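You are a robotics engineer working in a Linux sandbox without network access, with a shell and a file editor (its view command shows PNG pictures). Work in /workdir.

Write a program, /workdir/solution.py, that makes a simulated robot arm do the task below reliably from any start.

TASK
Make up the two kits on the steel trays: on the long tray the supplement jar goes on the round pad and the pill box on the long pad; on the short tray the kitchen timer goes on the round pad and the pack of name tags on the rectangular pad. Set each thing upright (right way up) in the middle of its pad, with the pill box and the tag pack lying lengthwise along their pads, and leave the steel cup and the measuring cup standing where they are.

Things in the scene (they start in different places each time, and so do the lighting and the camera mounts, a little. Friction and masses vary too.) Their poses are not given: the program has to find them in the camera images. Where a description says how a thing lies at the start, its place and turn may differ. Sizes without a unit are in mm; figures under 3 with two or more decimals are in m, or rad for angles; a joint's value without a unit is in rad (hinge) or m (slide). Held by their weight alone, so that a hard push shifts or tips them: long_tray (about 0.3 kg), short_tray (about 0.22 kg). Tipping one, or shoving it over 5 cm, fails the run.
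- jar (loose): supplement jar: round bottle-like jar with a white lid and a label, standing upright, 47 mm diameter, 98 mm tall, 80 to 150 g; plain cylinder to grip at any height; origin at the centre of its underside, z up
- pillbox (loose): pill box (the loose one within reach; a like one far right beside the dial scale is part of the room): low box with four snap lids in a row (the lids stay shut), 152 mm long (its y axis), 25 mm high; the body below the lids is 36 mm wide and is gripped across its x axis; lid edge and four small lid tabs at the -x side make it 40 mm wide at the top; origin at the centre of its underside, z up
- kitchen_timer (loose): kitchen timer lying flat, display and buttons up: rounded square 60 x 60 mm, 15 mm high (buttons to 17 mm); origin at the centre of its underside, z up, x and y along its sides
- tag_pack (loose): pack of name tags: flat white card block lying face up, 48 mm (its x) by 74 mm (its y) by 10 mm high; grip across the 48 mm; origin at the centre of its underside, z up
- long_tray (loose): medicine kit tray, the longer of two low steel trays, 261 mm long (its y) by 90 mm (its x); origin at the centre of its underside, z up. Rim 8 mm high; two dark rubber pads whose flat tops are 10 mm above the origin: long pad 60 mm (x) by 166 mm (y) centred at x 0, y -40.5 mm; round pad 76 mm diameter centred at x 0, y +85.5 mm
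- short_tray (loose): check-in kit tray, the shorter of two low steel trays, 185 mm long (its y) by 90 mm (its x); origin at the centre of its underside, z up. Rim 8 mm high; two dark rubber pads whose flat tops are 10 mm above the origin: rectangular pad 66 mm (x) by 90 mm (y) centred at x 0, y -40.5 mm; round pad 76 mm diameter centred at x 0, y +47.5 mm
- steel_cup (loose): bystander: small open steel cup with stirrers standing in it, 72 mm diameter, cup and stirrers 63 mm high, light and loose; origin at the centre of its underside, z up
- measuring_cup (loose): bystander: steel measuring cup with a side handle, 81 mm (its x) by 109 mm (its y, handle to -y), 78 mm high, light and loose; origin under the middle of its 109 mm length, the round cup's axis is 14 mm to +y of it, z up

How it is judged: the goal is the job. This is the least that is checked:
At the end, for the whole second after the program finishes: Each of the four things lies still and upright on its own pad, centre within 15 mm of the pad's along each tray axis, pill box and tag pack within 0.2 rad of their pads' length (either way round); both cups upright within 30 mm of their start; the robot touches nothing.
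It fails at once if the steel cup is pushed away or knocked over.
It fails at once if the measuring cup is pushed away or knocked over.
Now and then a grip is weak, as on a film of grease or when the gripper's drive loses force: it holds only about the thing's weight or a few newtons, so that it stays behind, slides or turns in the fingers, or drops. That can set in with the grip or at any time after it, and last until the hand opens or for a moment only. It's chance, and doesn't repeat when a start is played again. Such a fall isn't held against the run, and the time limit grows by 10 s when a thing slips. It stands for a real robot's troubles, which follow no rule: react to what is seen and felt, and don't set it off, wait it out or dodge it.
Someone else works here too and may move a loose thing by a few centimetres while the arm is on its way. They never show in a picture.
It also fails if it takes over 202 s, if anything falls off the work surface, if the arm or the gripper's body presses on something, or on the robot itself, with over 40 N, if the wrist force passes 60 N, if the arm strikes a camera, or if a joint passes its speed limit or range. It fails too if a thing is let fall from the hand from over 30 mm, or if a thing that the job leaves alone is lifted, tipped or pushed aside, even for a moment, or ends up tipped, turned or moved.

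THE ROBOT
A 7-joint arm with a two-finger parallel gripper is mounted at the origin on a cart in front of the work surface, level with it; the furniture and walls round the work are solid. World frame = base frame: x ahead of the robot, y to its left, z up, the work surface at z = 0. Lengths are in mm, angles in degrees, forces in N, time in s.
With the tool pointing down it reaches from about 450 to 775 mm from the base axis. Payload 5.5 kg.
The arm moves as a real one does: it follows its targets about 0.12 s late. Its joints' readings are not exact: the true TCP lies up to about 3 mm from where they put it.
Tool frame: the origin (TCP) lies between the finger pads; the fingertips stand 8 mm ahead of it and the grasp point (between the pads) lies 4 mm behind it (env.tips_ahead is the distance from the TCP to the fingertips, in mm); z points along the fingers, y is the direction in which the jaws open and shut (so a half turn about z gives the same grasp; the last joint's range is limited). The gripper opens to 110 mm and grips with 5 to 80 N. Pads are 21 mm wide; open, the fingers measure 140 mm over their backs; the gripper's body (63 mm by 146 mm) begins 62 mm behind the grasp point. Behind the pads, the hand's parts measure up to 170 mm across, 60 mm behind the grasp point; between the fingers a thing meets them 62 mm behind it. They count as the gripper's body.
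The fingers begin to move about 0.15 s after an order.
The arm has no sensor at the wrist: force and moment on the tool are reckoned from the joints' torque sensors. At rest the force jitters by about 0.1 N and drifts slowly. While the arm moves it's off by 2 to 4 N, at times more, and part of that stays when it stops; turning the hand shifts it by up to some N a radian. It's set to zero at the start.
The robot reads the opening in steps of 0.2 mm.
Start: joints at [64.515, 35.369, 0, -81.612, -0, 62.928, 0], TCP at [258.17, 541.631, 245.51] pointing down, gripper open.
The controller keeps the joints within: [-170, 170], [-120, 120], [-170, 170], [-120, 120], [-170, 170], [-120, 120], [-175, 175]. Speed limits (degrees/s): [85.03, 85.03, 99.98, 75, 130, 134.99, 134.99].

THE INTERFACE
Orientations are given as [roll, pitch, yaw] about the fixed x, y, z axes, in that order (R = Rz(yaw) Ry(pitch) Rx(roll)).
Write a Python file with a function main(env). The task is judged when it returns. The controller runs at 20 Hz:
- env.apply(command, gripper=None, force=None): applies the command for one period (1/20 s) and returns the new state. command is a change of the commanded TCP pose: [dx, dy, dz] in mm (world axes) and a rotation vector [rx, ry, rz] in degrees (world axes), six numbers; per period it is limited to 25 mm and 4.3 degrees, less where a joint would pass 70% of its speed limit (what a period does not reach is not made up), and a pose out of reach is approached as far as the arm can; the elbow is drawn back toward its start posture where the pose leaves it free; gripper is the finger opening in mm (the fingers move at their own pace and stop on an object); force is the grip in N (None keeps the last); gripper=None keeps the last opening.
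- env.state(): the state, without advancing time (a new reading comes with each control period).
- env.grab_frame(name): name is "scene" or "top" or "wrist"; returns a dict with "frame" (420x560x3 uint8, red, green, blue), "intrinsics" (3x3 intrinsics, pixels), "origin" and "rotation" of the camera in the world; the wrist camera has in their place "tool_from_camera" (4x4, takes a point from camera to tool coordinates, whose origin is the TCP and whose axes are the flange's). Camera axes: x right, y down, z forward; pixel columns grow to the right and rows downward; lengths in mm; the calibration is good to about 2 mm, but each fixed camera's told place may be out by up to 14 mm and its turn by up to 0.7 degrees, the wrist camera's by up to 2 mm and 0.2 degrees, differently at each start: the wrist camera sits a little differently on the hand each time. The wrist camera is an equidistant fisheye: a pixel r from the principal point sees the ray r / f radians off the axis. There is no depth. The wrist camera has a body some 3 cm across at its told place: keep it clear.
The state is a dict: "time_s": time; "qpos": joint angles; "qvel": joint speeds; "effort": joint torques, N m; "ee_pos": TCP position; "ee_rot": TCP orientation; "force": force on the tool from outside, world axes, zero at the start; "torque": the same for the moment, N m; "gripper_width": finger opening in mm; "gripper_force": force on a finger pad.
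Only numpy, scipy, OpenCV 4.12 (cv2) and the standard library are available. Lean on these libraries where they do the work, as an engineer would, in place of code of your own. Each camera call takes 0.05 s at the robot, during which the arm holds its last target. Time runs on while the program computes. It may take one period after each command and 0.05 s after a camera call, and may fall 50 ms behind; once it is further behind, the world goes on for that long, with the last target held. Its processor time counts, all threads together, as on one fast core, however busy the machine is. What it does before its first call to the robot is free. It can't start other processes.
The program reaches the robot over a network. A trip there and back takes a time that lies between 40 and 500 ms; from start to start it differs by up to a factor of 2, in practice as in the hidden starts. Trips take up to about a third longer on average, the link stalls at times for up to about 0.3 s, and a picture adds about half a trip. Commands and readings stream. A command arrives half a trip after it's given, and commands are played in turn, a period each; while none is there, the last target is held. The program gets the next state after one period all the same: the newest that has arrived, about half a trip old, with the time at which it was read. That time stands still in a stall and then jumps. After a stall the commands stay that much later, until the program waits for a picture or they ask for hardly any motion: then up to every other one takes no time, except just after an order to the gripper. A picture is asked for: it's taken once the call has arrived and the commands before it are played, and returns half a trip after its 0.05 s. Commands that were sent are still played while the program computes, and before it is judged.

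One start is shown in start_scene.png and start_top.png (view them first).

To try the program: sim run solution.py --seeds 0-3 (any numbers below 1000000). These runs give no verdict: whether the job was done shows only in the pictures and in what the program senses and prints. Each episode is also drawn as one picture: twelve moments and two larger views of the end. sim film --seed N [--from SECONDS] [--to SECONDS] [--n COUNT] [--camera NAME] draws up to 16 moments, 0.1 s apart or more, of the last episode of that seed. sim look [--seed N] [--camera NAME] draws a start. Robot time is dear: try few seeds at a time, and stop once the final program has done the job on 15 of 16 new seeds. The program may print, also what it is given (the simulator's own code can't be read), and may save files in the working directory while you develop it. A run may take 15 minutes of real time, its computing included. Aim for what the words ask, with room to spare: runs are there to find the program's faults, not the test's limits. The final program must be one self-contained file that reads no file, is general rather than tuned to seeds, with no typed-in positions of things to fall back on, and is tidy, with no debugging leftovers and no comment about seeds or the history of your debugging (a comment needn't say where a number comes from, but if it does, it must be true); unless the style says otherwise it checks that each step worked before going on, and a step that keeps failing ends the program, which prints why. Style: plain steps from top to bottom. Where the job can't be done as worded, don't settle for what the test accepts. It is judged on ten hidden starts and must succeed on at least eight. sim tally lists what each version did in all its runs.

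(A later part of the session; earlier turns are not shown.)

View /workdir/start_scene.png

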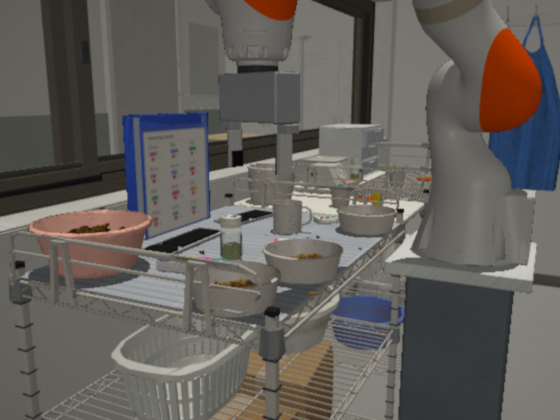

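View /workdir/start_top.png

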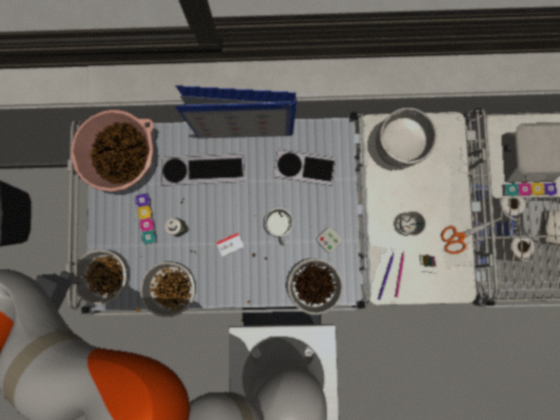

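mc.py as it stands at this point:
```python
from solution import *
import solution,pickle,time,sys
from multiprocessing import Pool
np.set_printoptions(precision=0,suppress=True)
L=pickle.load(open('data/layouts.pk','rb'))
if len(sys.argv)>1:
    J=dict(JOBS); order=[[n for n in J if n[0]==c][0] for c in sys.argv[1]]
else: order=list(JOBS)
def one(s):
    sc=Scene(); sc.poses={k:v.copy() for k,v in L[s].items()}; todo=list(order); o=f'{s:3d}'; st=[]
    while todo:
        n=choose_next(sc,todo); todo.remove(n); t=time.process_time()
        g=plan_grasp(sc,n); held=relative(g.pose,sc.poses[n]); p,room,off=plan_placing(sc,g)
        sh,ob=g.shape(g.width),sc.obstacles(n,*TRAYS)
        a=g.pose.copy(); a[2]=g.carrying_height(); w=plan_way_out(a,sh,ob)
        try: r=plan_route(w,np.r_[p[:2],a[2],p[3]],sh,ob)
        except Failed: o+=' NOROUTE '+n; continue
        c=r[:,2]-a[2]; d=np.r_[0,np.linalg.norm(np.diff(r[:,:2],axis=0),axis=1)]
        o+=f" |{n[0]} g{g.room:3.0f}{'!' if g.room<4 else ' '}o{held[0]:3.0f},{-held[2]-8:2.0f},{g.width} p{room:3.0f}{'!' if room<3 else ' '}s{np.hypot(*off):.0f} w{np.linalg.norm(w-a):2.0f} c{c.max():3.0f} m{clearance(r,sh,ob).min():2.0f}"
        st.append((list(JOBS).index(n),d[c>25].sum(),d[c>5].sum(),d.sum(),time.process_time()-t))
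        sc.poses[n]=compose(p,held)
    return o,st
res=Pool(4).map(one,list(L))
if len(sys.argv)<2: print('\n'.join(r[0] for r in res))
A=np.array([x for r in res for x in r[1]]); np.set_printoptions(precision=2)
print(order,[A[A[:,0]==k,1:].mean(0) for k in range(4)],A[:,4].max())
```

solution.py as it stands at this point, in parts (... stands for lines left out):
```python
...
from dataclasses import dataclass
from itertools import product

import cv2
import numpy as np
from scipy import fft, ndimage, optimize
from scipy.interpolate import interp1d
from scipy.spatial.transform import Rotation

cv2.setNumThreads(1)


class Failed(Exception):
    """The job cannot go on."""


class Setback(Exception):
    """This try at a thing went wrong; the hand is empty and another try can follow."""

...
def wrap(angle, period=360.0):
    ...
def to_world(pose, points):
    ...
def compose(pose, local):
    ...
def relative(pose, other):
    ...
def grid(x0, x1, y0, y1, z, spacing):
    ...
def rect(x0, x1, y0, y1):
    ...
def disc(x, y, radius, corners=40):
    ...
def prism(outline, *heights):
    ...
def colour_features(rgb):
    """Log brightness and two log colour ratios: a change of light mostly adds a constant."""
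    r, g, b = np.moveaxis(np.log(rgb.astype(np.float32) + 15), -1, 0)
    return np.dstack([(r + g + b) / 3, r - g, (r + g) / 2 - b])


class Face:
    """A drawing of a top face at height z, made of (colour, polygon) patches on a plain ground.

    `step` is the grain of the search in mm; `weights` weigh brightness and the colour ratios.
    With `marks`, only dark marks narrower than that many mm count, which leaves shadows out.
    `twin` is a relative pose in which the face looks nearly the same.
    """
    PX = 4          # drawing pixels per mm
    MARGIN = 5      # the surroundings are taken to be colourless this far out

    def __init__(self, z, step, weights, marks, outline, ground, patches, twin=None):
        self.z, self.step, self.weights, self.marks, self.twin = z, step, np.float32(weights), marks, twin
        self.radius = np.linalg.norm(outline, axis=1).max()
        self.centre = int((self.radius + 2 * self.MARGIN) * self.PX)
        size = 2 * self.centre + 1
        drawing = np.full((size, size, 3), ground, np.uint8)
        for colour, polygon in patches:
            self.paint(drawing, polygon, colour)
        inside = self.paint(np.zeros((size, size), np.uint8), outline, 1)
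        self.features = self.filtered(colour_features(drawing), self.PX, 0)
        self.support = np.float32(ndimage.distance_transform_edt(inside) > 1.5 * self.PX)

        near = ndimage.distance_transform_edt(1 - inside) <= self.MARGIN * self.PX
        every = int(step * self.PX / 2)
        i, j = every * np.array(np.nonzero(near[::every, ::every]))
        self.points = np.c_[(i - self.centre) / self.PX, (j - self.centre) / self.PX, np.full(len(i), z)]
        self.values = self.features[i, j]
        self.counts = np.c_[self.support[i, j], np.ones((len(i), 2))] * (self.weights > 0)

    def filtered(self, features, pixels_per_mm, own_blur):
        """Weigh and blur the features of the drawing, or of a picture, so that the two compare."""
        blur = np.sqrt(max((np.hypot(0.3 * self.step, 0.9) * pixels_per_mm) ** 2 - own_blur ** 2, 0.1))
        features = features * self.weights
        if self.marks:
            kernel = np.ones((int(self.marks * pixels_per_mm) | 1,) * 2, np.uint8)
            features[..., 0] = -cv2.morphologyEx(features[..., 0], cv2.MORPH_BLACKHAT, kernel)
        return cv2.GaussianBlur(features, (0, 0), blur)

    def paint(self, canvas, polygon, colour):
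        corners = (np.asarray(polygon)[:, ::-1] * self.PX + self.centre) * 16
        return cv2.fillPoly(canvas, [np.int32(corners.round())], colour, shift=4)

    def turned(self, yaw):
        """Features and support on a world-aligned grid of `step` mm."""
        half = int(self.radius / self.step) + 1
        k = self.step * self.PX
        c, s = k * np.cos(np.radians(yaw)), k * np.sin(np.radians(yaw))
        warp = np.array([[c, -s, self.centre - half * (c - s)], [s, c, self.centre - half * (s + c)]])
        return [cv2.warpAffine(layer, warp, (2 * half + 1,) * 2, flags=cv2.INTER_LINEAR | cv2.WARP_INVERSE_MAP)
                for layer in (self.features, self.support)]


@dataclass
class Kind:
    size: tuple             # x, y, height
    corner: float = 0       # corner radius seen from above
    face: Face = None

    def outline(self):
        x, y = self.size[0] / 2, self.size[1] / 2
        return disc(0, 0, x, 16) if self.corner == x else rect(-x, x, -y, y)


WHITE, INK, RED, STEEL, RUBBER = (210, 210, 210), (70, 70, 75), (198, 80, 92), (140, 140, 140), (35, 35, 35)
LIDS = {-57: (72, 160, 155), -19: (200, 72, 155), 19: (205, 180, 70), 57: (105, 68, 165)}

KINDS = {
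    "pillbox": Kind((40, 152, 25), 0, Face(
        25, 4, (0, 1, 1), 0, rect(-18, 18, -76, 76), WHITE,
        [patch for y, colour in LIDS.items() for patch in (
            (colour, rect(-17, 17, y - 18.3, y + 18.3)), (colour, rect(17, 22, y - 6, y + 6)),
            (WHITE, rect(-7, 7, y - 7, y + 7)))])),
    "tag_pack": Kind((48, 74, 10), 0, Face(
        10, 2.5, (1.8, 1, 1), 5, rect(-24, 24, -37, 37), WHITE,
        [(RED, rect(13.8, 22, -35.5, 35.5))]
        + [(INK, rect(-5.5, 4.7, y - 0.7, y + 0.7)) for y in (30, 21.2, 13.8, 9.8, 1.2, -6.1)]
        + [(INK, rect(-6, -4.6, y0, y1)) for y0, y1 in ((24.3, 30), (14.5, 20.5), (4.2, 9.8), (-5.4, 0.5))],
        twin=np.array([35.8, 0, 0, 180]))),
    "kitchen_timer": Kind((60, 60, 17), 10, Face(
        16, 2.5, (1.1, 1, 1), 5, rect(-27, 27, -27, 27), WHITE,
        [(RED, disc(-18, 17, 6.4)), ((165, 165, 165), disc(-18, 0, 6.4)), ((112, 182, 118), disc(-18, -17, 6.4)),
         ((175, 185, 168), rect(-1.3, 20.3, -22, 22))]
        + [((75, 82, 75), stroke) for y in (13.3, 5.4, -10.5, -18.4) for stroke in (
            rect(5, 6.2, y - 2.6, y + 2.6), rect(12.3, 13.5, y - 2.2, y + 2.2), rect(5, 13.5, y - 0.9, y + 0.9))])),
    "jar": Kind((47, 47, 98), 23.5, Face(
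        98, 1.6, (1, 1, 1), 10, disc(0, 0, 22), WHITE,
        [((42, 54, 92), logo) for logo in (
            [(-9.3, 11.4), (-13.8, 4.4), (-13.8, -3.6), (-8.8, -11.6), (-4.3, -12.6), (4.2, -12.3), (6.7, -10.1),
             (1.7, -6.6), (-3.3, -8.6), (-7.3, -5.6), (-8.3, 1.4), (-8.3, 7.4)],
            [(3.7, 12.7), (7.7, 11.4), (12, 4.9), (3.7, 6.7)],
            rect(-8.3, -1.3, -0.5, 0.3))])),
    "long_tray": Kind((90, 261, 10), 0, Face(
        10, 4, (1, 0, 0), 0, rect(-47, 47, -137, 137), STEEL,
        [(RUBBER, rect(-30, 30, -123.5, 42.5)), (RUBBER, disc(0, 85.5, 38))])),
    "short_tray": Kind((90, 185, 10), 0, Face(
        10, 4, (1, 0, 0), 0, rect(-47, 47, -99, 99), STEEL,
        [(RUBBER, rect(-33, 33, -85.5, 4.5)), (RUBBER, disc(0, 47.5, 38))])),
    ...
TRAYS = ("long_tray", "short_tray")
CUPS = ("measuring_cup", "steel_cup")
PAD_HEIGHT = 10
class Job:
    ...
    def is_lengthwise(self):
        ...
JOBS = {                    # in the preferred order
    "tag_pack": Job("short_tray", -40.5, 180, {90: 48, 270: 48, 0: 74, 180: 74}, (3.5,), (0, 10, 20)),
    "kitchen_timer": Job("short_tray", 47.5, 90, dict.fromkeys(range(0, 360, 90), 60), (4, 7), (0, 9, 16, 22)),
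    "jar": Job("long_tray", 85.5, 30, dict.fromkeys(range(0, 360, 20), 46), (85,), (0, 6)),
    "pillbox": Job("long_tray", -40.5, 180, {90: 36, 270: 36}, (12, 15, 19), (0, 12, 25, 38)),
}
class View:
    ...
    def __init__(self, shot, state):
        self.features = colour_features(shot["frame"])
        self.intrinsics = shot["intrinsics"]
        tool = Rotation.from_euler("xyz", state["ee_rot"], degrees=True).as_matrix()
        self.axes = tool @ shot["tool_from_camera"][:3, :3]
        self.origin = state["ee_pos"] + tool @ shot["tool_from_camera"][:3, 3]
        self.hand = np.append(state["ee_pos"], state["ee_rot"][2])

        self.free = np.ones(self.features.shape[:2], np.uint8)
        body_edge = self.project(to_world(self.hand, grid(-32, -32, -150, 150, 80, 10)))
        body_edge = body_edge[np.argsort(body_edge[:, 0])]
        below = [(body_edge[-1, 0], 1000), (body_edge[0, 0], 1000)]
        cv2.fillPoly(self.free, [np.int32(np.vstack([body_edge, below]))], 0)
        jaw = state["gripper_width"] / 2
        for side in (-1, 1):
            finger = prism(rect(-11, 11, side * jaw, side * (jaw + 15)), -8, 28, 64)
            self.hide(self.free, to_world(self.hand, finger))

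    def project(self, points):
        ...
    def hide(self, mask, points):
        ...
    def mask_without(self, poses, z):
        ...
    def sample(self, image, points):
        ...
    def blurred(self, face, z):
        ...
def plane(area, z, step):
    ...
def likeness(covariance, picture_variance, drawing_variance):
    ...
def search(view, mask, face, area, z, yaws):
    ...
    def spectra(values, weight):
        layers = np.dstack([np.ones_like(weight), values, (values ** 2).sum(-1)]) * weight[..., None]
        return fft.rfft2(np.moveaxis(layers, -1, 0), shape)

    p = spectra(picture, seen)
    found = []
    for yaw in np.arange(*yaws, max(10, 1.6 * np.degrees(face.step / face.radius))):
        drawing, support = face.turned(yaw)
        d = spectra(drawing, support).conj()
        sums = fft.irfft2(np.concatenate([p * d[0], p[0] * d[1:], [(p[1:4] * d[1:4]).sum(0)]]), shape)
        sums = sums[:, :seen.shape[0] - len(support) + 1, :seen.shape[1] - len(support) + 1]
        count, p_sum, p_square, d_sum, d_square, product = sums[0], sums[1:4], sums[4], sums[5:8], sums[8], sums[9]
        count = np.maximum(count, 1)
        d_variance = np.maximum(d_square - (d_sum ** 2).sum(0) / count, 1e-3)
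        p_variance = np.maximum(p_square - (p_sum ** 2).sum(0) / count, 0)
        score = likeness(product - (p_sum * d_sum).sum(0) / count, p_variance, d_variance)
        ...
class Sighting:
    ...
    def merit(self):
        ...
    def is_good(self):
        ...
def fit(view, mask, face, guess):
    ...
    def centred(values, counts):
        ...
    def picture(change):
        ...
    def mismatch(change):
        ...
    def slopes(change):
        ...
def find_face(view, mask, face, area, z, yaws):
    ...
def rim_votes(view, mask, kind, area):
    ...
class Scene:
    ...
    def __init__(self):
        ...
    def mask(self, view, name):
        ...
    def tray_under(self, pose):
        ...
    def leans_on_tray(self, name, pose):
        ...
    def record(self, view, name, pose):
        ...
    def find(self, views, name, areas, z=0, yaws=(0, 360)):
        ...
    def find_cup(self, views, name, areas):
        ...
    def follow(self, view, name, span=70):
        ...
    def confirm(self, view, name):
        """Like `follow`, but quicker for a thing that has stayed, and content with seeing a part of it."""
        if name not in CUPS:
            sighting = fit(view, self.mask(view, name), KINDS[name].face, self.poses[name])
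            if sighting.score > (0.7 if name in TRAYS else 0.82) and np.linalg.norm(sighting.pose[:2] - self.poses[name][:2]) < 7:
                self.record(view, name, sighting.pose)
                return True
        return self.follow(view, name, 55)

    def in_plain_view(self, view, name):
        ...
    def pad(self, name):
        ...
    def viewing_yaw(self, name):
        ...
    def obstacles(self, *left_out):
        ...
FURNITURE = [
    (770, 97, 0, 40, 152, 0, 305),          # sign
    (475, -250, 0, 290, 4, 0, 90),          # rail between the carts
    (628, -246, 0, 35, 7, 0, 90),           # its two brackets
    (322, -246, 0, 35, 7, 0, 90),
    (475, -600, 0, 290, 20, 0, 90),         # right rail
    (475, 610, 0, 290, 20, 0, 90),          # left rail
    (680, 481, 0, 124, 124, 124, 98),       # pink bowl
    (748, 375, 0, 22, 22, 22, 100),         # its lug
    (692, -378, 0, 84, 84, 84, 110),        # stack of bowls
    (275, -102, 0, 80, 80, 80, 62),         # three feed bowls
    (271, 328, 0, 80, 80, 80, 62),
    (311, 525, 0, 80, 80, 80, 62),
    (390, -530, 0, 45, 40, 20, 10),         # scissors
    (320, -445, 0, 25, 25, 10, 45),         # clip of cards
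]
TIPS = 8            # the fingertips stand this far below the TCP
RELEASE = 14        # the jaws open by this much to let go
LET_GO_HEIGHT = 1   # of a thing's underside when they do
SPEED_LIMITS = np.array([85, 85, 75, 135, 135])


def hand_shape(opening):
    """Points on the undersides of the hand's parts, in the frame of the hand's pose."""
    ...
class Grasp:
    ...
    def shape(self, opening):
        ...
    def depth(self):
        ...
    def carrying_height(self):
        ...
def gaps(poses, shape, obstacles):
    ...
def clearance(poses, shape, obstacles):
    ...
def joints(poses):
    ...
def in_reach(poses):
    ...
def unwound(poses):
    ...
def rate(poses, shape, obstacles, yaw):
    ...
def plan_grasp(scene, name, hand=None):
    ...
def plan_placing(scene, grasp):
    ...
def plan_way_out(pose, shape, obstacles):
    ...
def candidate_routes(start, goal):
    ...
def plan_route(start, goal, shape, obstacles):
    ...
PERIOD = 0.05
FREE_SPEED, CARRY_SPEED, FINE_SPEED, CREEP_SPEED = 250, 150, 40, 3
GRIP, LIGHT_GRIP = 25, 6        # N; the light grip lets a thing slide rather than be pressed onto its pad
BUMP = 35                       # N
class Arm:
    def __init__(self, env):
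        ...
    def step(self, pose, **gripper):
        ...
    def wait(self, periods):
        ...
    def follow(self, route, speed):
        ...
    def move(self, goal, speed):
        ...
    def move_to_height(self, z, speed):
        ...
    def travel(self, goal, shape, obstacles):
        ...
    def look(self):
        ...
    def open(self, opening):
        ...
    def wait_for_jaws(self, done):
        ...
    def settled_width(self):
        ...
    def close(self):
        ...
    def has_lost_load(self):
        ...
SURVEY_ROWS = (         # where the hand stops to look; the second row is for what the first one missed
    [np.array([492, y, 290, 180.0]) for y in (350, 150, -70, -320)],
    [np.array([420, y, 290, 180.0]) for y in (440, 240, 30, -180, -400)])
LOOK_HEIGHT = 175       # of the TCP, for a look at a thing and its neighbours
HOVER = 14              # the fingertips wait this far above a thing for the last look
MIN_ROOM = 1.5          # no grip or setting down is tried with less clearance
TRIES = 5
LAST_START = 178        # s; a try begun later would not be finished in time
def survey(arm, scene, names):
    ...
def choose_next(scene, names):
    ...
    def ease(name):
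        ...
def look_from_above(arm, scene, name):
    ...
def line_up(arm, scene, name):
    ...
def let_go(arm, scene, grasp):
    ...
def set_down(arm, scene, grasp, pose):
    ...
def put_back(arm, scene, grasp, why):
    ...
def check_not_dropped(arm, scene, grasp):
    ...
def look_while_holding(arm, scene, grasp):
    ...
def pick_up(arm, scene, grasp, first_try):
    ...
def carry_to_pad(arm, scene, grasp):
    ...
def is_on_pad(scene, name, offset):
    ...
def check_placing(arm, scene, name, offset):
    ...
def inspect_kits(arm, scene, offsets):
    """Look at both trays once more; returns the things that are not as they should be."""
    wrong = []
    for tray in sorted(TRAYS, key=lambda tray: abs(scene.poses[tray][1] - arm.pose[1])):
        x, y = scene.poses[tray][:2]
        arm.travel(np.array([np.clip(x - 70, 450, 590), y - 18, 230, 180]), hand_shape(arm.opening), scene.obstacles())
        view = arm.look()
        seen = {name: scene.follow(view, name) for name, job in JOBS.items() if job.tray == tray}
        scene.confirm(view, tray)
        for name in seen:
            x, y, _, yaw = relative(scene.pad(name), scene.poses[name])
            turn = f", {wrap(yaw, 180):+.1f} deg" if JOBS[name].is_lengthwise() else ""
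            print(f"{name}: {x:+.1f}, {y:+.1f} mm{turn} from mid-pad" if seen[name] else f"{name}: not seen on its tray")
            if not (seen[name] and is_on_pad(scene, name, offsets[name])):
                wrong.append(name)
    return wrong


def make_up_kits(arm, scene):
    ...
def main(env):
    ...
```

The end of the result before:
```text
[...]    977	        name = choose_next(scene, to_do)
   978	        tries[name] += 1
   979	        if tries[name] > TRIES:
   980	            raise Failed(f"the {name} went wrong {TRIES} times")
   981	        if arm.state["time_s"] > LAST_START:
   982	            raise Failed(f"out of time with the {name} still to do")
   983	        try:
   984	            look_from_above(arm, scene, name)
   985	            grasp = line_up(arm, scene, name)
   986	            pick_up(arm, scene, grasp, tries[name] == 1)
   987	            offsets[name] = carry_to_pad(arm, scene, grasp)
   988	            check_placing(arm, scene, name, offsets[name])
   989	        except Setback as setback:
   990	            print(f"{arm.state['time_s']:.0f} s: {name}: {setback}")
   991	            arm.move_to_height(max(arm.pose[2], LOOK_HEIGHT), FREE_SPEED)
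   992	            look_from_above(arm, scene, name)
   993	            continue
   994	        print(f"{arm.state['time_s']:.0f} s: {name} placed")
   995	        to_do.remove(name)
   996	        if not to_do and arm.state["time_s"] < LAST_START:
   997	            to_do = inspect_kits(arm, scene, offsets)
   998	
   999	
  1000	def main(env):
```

```bash
cd /workdir && python3 - <<'E'
s=open('solution.py').read()
def rep(a,b):
    global s
    assert s.count(a)==1,a
    s=s.replace(a,b)
rep("d_square, product = sums[0]","d_square, cross = sums[0]")
rep("likeness(product - (p_sum","likeness(cross - (p_sum")
rep("""            if sighting.score > (0.7 if name in TRAYS else 0.82) and np.linalg.norm(sighting.pose[:2] - self.poses[name][:2]) < 7:
""","""            stayed = np.linalg.norm(sighting.pose[:2] - self.poses[name][:2]) < 7
            if stayed and sighting.score > (0.7 if name in TRAYS else 0.82):
""")
rep("""            print(f"{name}: {x:+.1f}, {y:+.1f} mm{turn} from mid-pad" if seen[name] else f"{name}: not seen on its tray")
""","""            finding = f"{x:+.1f}, {y:+.1f} mm{turn} from mid-pad" if seen[name] else "not seen on its tray"
            print(f"{name}: {finding}")
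""")
rep("TIPS = 8            # the fingertips stand this far below the TCP\n","")
rep("cv2.setNumThreads(1)\n","cv2.setNumThreads(1)\n\nTIPS = 8            # the fingertips stand this far below the TCP\n")
rep("side * (jaw + 15)), -8, 28, 64)","side * (jaw + 15)), -TIPS, 28, 64)")
rep("""        25, 4, (0, 1, 1), 0, rect(-18, 18, -76, 76), WHITE,
        [patch for""","""        z=25, step=4, weights=(0, 1, 1), outline=rect(-18, 18, -76, 76), ground=WHITE,
        patches=[patch for""")
rep("""        10, 2.5, (1.8, 1, 1), 5, rect(-24, 24, -37, 37), WHITE,
        [(RED""","""        z=10, step=2.5, weights=(1.8, 1, 1), marks=5, outline=rect(-24, 24, -37, 37), ground=WHITE,
        patches=[(RED""")
rep("""        16, 2.5, (1.1, 1, 1), 5, rect(-27, 27, -27, 27), WHITE,
        [(RED, disc(-18, 17, 6.4)), ((165, 165, 165), disc(-18, 0, 6.4)), ((112, 182, 118), disc(-18, -17, 6.4)),
         ((175, 185, 168), rect(-1.3, 20.3, -22, 22))]
""","""        z=16, step=2.5, weights=(1.1, 1, 1), marks=5, outline=rect(-27, 27, -27, 27), ground=WHITE,
        patches=[(RED, disc(-18, 17, 6.4)), ((165, 165, 165), disc(-18, 0, 6.4)),
                 ((112, 182, 118), disc(-18, -17, 6.4)), ((175, 185, 168), rect(-1.3, 20.3, -22, 22))]
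""")
rep("""        98, 1.6, (1, 1, 1), 10, disc(0, 0, 22), WHITE,
        [((42""","""        z=98, step=1.6, weights=(1, 1, 1), marks=10, outline=disc(0, 0, 22), ground=WHITE,
        patches=[((42""")
rep("""        10, 4, (1, 0, 0), 0, rect(-47, 47, -137, 137), STEEL,
        [(RUB""","""        z=10, step=4, weights=(1, 0, 0), outline=rect(-47, 47, -137, 137), ground=STEEL,
        patches=[(RUB""")
rep("""        10, 4, (1, 0, 0), 0, rect(-47, 47, -99, 99), STEEL,
        [(RUB""","""        z=10, step=4, weights=(1, 0, 0), outline=rect(-47, 47, -99, 99), ground=STEEL,
        patches=[(RUB""")
rep("def __init__(self, z, step, weights, marks, outline, ground, patches, twin=None):","def __init__(self, z, step, weights, outline, ground, patches, marks=0, twin=None):")
open('solution.py','w').write(s)
E
awk 'length>120{print FILENAME": "FNR}' solution.py; tail -15 solution.py; python3 -c "import solution"; python3 -m pyflakes solution.py 2>&1 | head; md5sum solution.py; sim run solution.py --seeds 100-103
```

```text
            arm.move_to_height(max(arm.pose[2], LOOK_HEIGHT), FREE_SPEED)
            look_from_above(arm, scene, name)
            continue
        print(f"{arm.state['time_s']:.0f} s: {name} placed")
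        to_do.remove(name)
        if not to_do and arm.state["time_s"] < LAST_START:
            to_do = inspect_kits(arm, scene, offsets)


def main(env):
    try:
        make_up_kits(Arm(env), Scene())
        print("Both kits are made up.")
    except Failed as failure:
        print(f"Stopped: {failure}")
039be90ad911064e3c8ca586e819799f  solution.py
seed 100: ran (115.97 s, 7.72 s of it while the program computed)
  peaks (forces smoothed over 0.04 s; joint_speed as a share of its limit): {'wrist_N': 4.12, 'joint_speed': 0.5}
  printed:
    36 s: tag_pack placed
    61 s: kitchen_timer placed
    82 s: jar placed
    108 s: pillbox placed
    jar: -1.1, -0.1 mm from mid-pad
    pillbox: +0.4, +1.3 mm, +0.4 deg from mid-pad
    tag_pack: +1.3, +0.6 mm, +0.7 deg from mid-pad
    kitchen_timer: +1.7, -4.1 mm from mid-pad
    Both kits are made up.
seed 101: ran (119.53 s, 8.5 s of it while the program computed)
  peaks (forces smoothed over 0.04 s; joint_speed as a share of its limit): {'wrist_N': 3.86, 'joint_speed': 0.52}
  printed:
    25 s: tag_pack: it slipped out of the fingers
    46 s: tag_pack placed
    69 s: kitchen_timer placed
    89 s: jar placed
    112 s: pillbox placed
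    jar: +0.1, +0.3 mm from mid-pad
    pillbox: +0.9, +0.6 mm, -0.1 deg from mid-pad
    tag_pack: +0.6, +0.8 mm, +0.3 deg from mid-pad
    kitchen_timer: +0.2, -0.5 mm from mid-pad
    Both kits are made up.
seed 102: ran (107.29 s, 7.51 s of it while the program computed)
  peaks (forces smoothed over 0.04 s; joint_speed as a share of its limit): {'wrist_N': 3.5, 'joint_speed': 0.48}; upsets: ['pillbox was moved 26 mm at 17.6 s']
  printed:
    36 s: tag_pack placed
    57 s: kitchen_timer placed
    77 s: jar placed
    100 s: pillbox placed
    jar: -0.5, +0.4 mm from mid-pad
    pillbox: -0.8, +0.1 mm, -0.1 deg from mid-pad
    tag_pack: +0.6, -0.1 mm, -0.6 deg from mid-pad
    kitchen_timer: +1.0, +0.8 mm from mid-pad
    Both kits are made up.
seed 103: ran (127.86 s, 8.57 s of it while the program computed)
  peaks (forces smoothed over 0.04 s; joint_speed as a share of its limit): {'wrist_N': 5.05, 'joint_speed': 0.52}; upsets: ['pillbox was moved 18 mm at 78.6 s']
  printed:
    25 s: kitchen_timer: it slipped out of the fingers
    35 s: kitchen_timer: it slipped out of the fingers
    57 s: kitchen_timer placed
    77 s: jar placed
    100 s: pillbox placed
    120 s: tag_pack placed
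    tag_pack: +0.8, +1.1 mm, +1.3 deg from mid-pad
    kitchen_timer: -0.2, +0.0 mm from mid-pad
    jar: +0.8, -0.2 mm from mid-pad
    pillbox: +0.2, +1.3 mm, +0.3 deg from mid-pad
    Both kits are made up.
seed 100 drawn, picture: /workdir/pics/film_33_100.png
seed 101 drawn, picture: /workdir/pics/film_33_101.png
seed 102 drawn, picture: /workdir/pics/film_33_102.png
seed 103 drawn, picture: /workdir/pics/film_33_103.png
4 run
```

View /workdir/pics/film_33_103.png

View /workdir/pics/film_33_100.png

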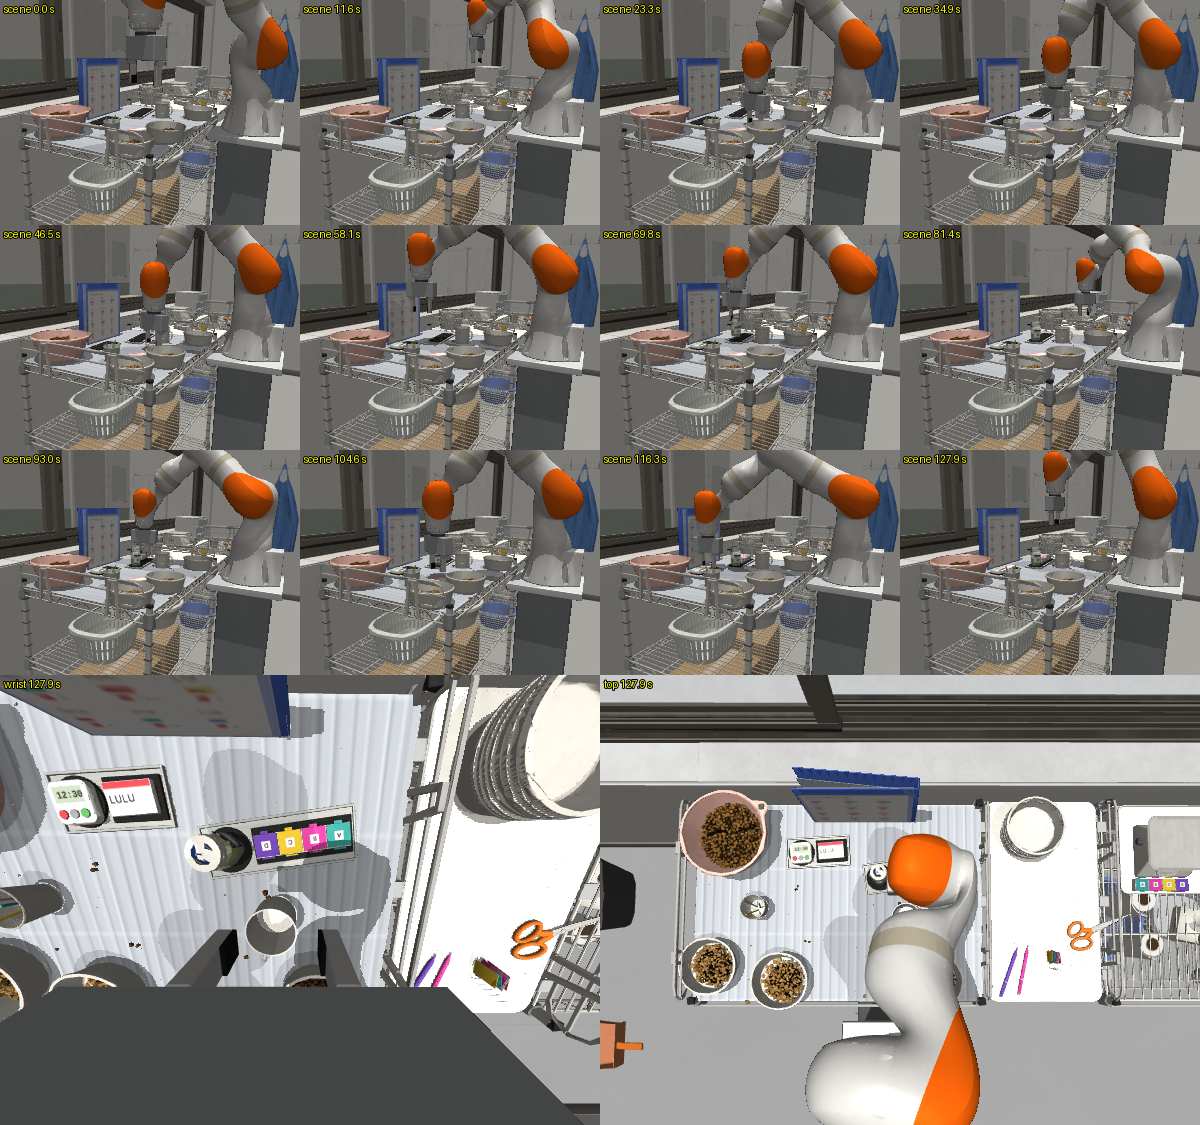

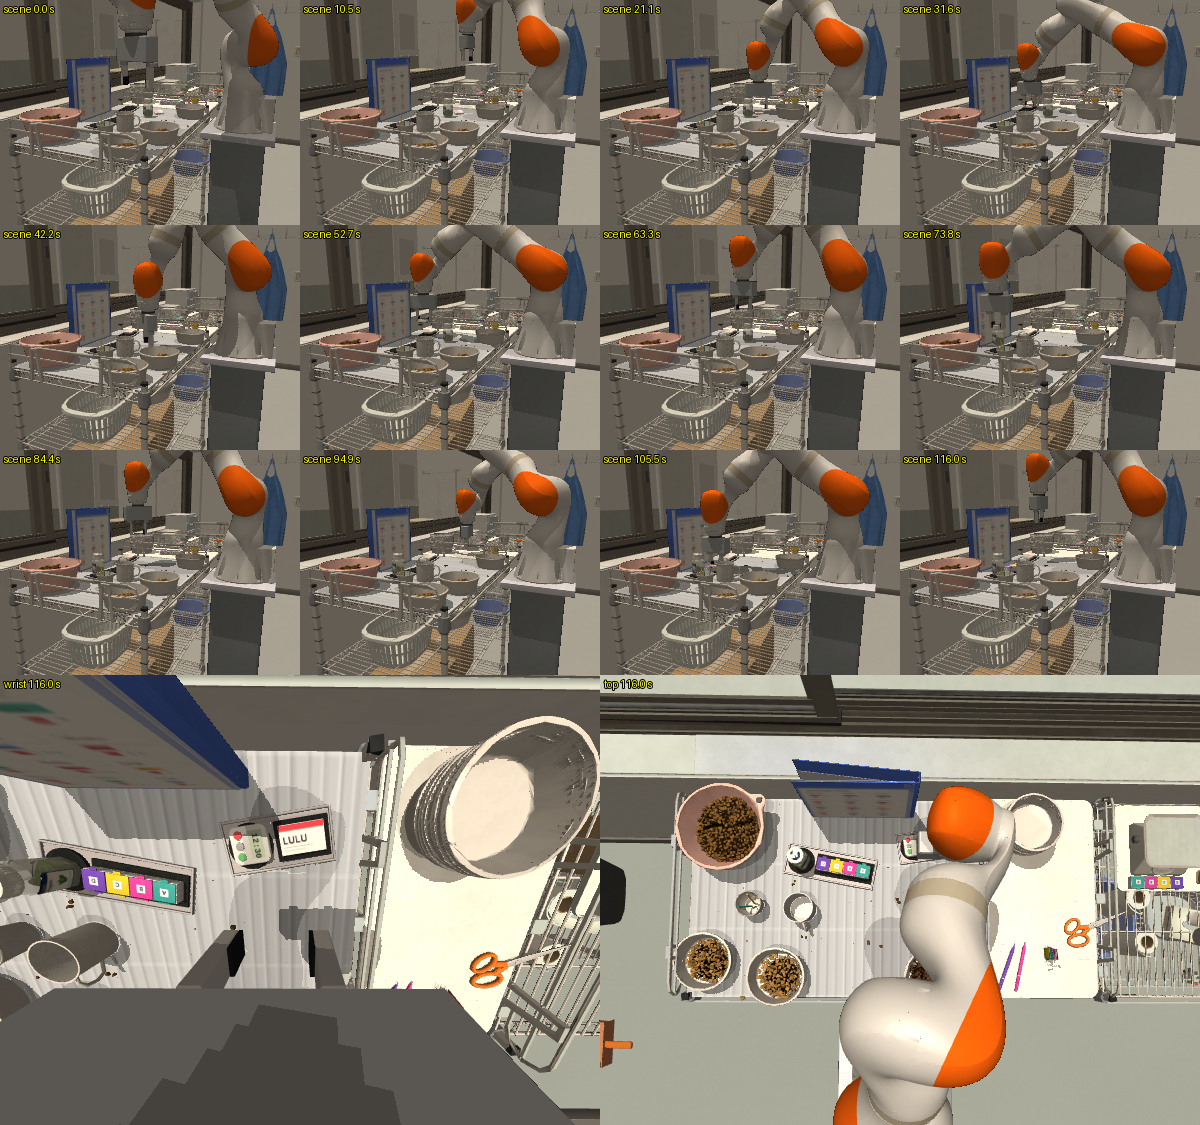

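```bash
cd /workdir && sim film --seed 103 --from 20 --to 47 --n 16 --camera wrist
```

```text
picture: /workdir/pics/part_2_103.png
```

View /workdir/pics/part_2_103.png

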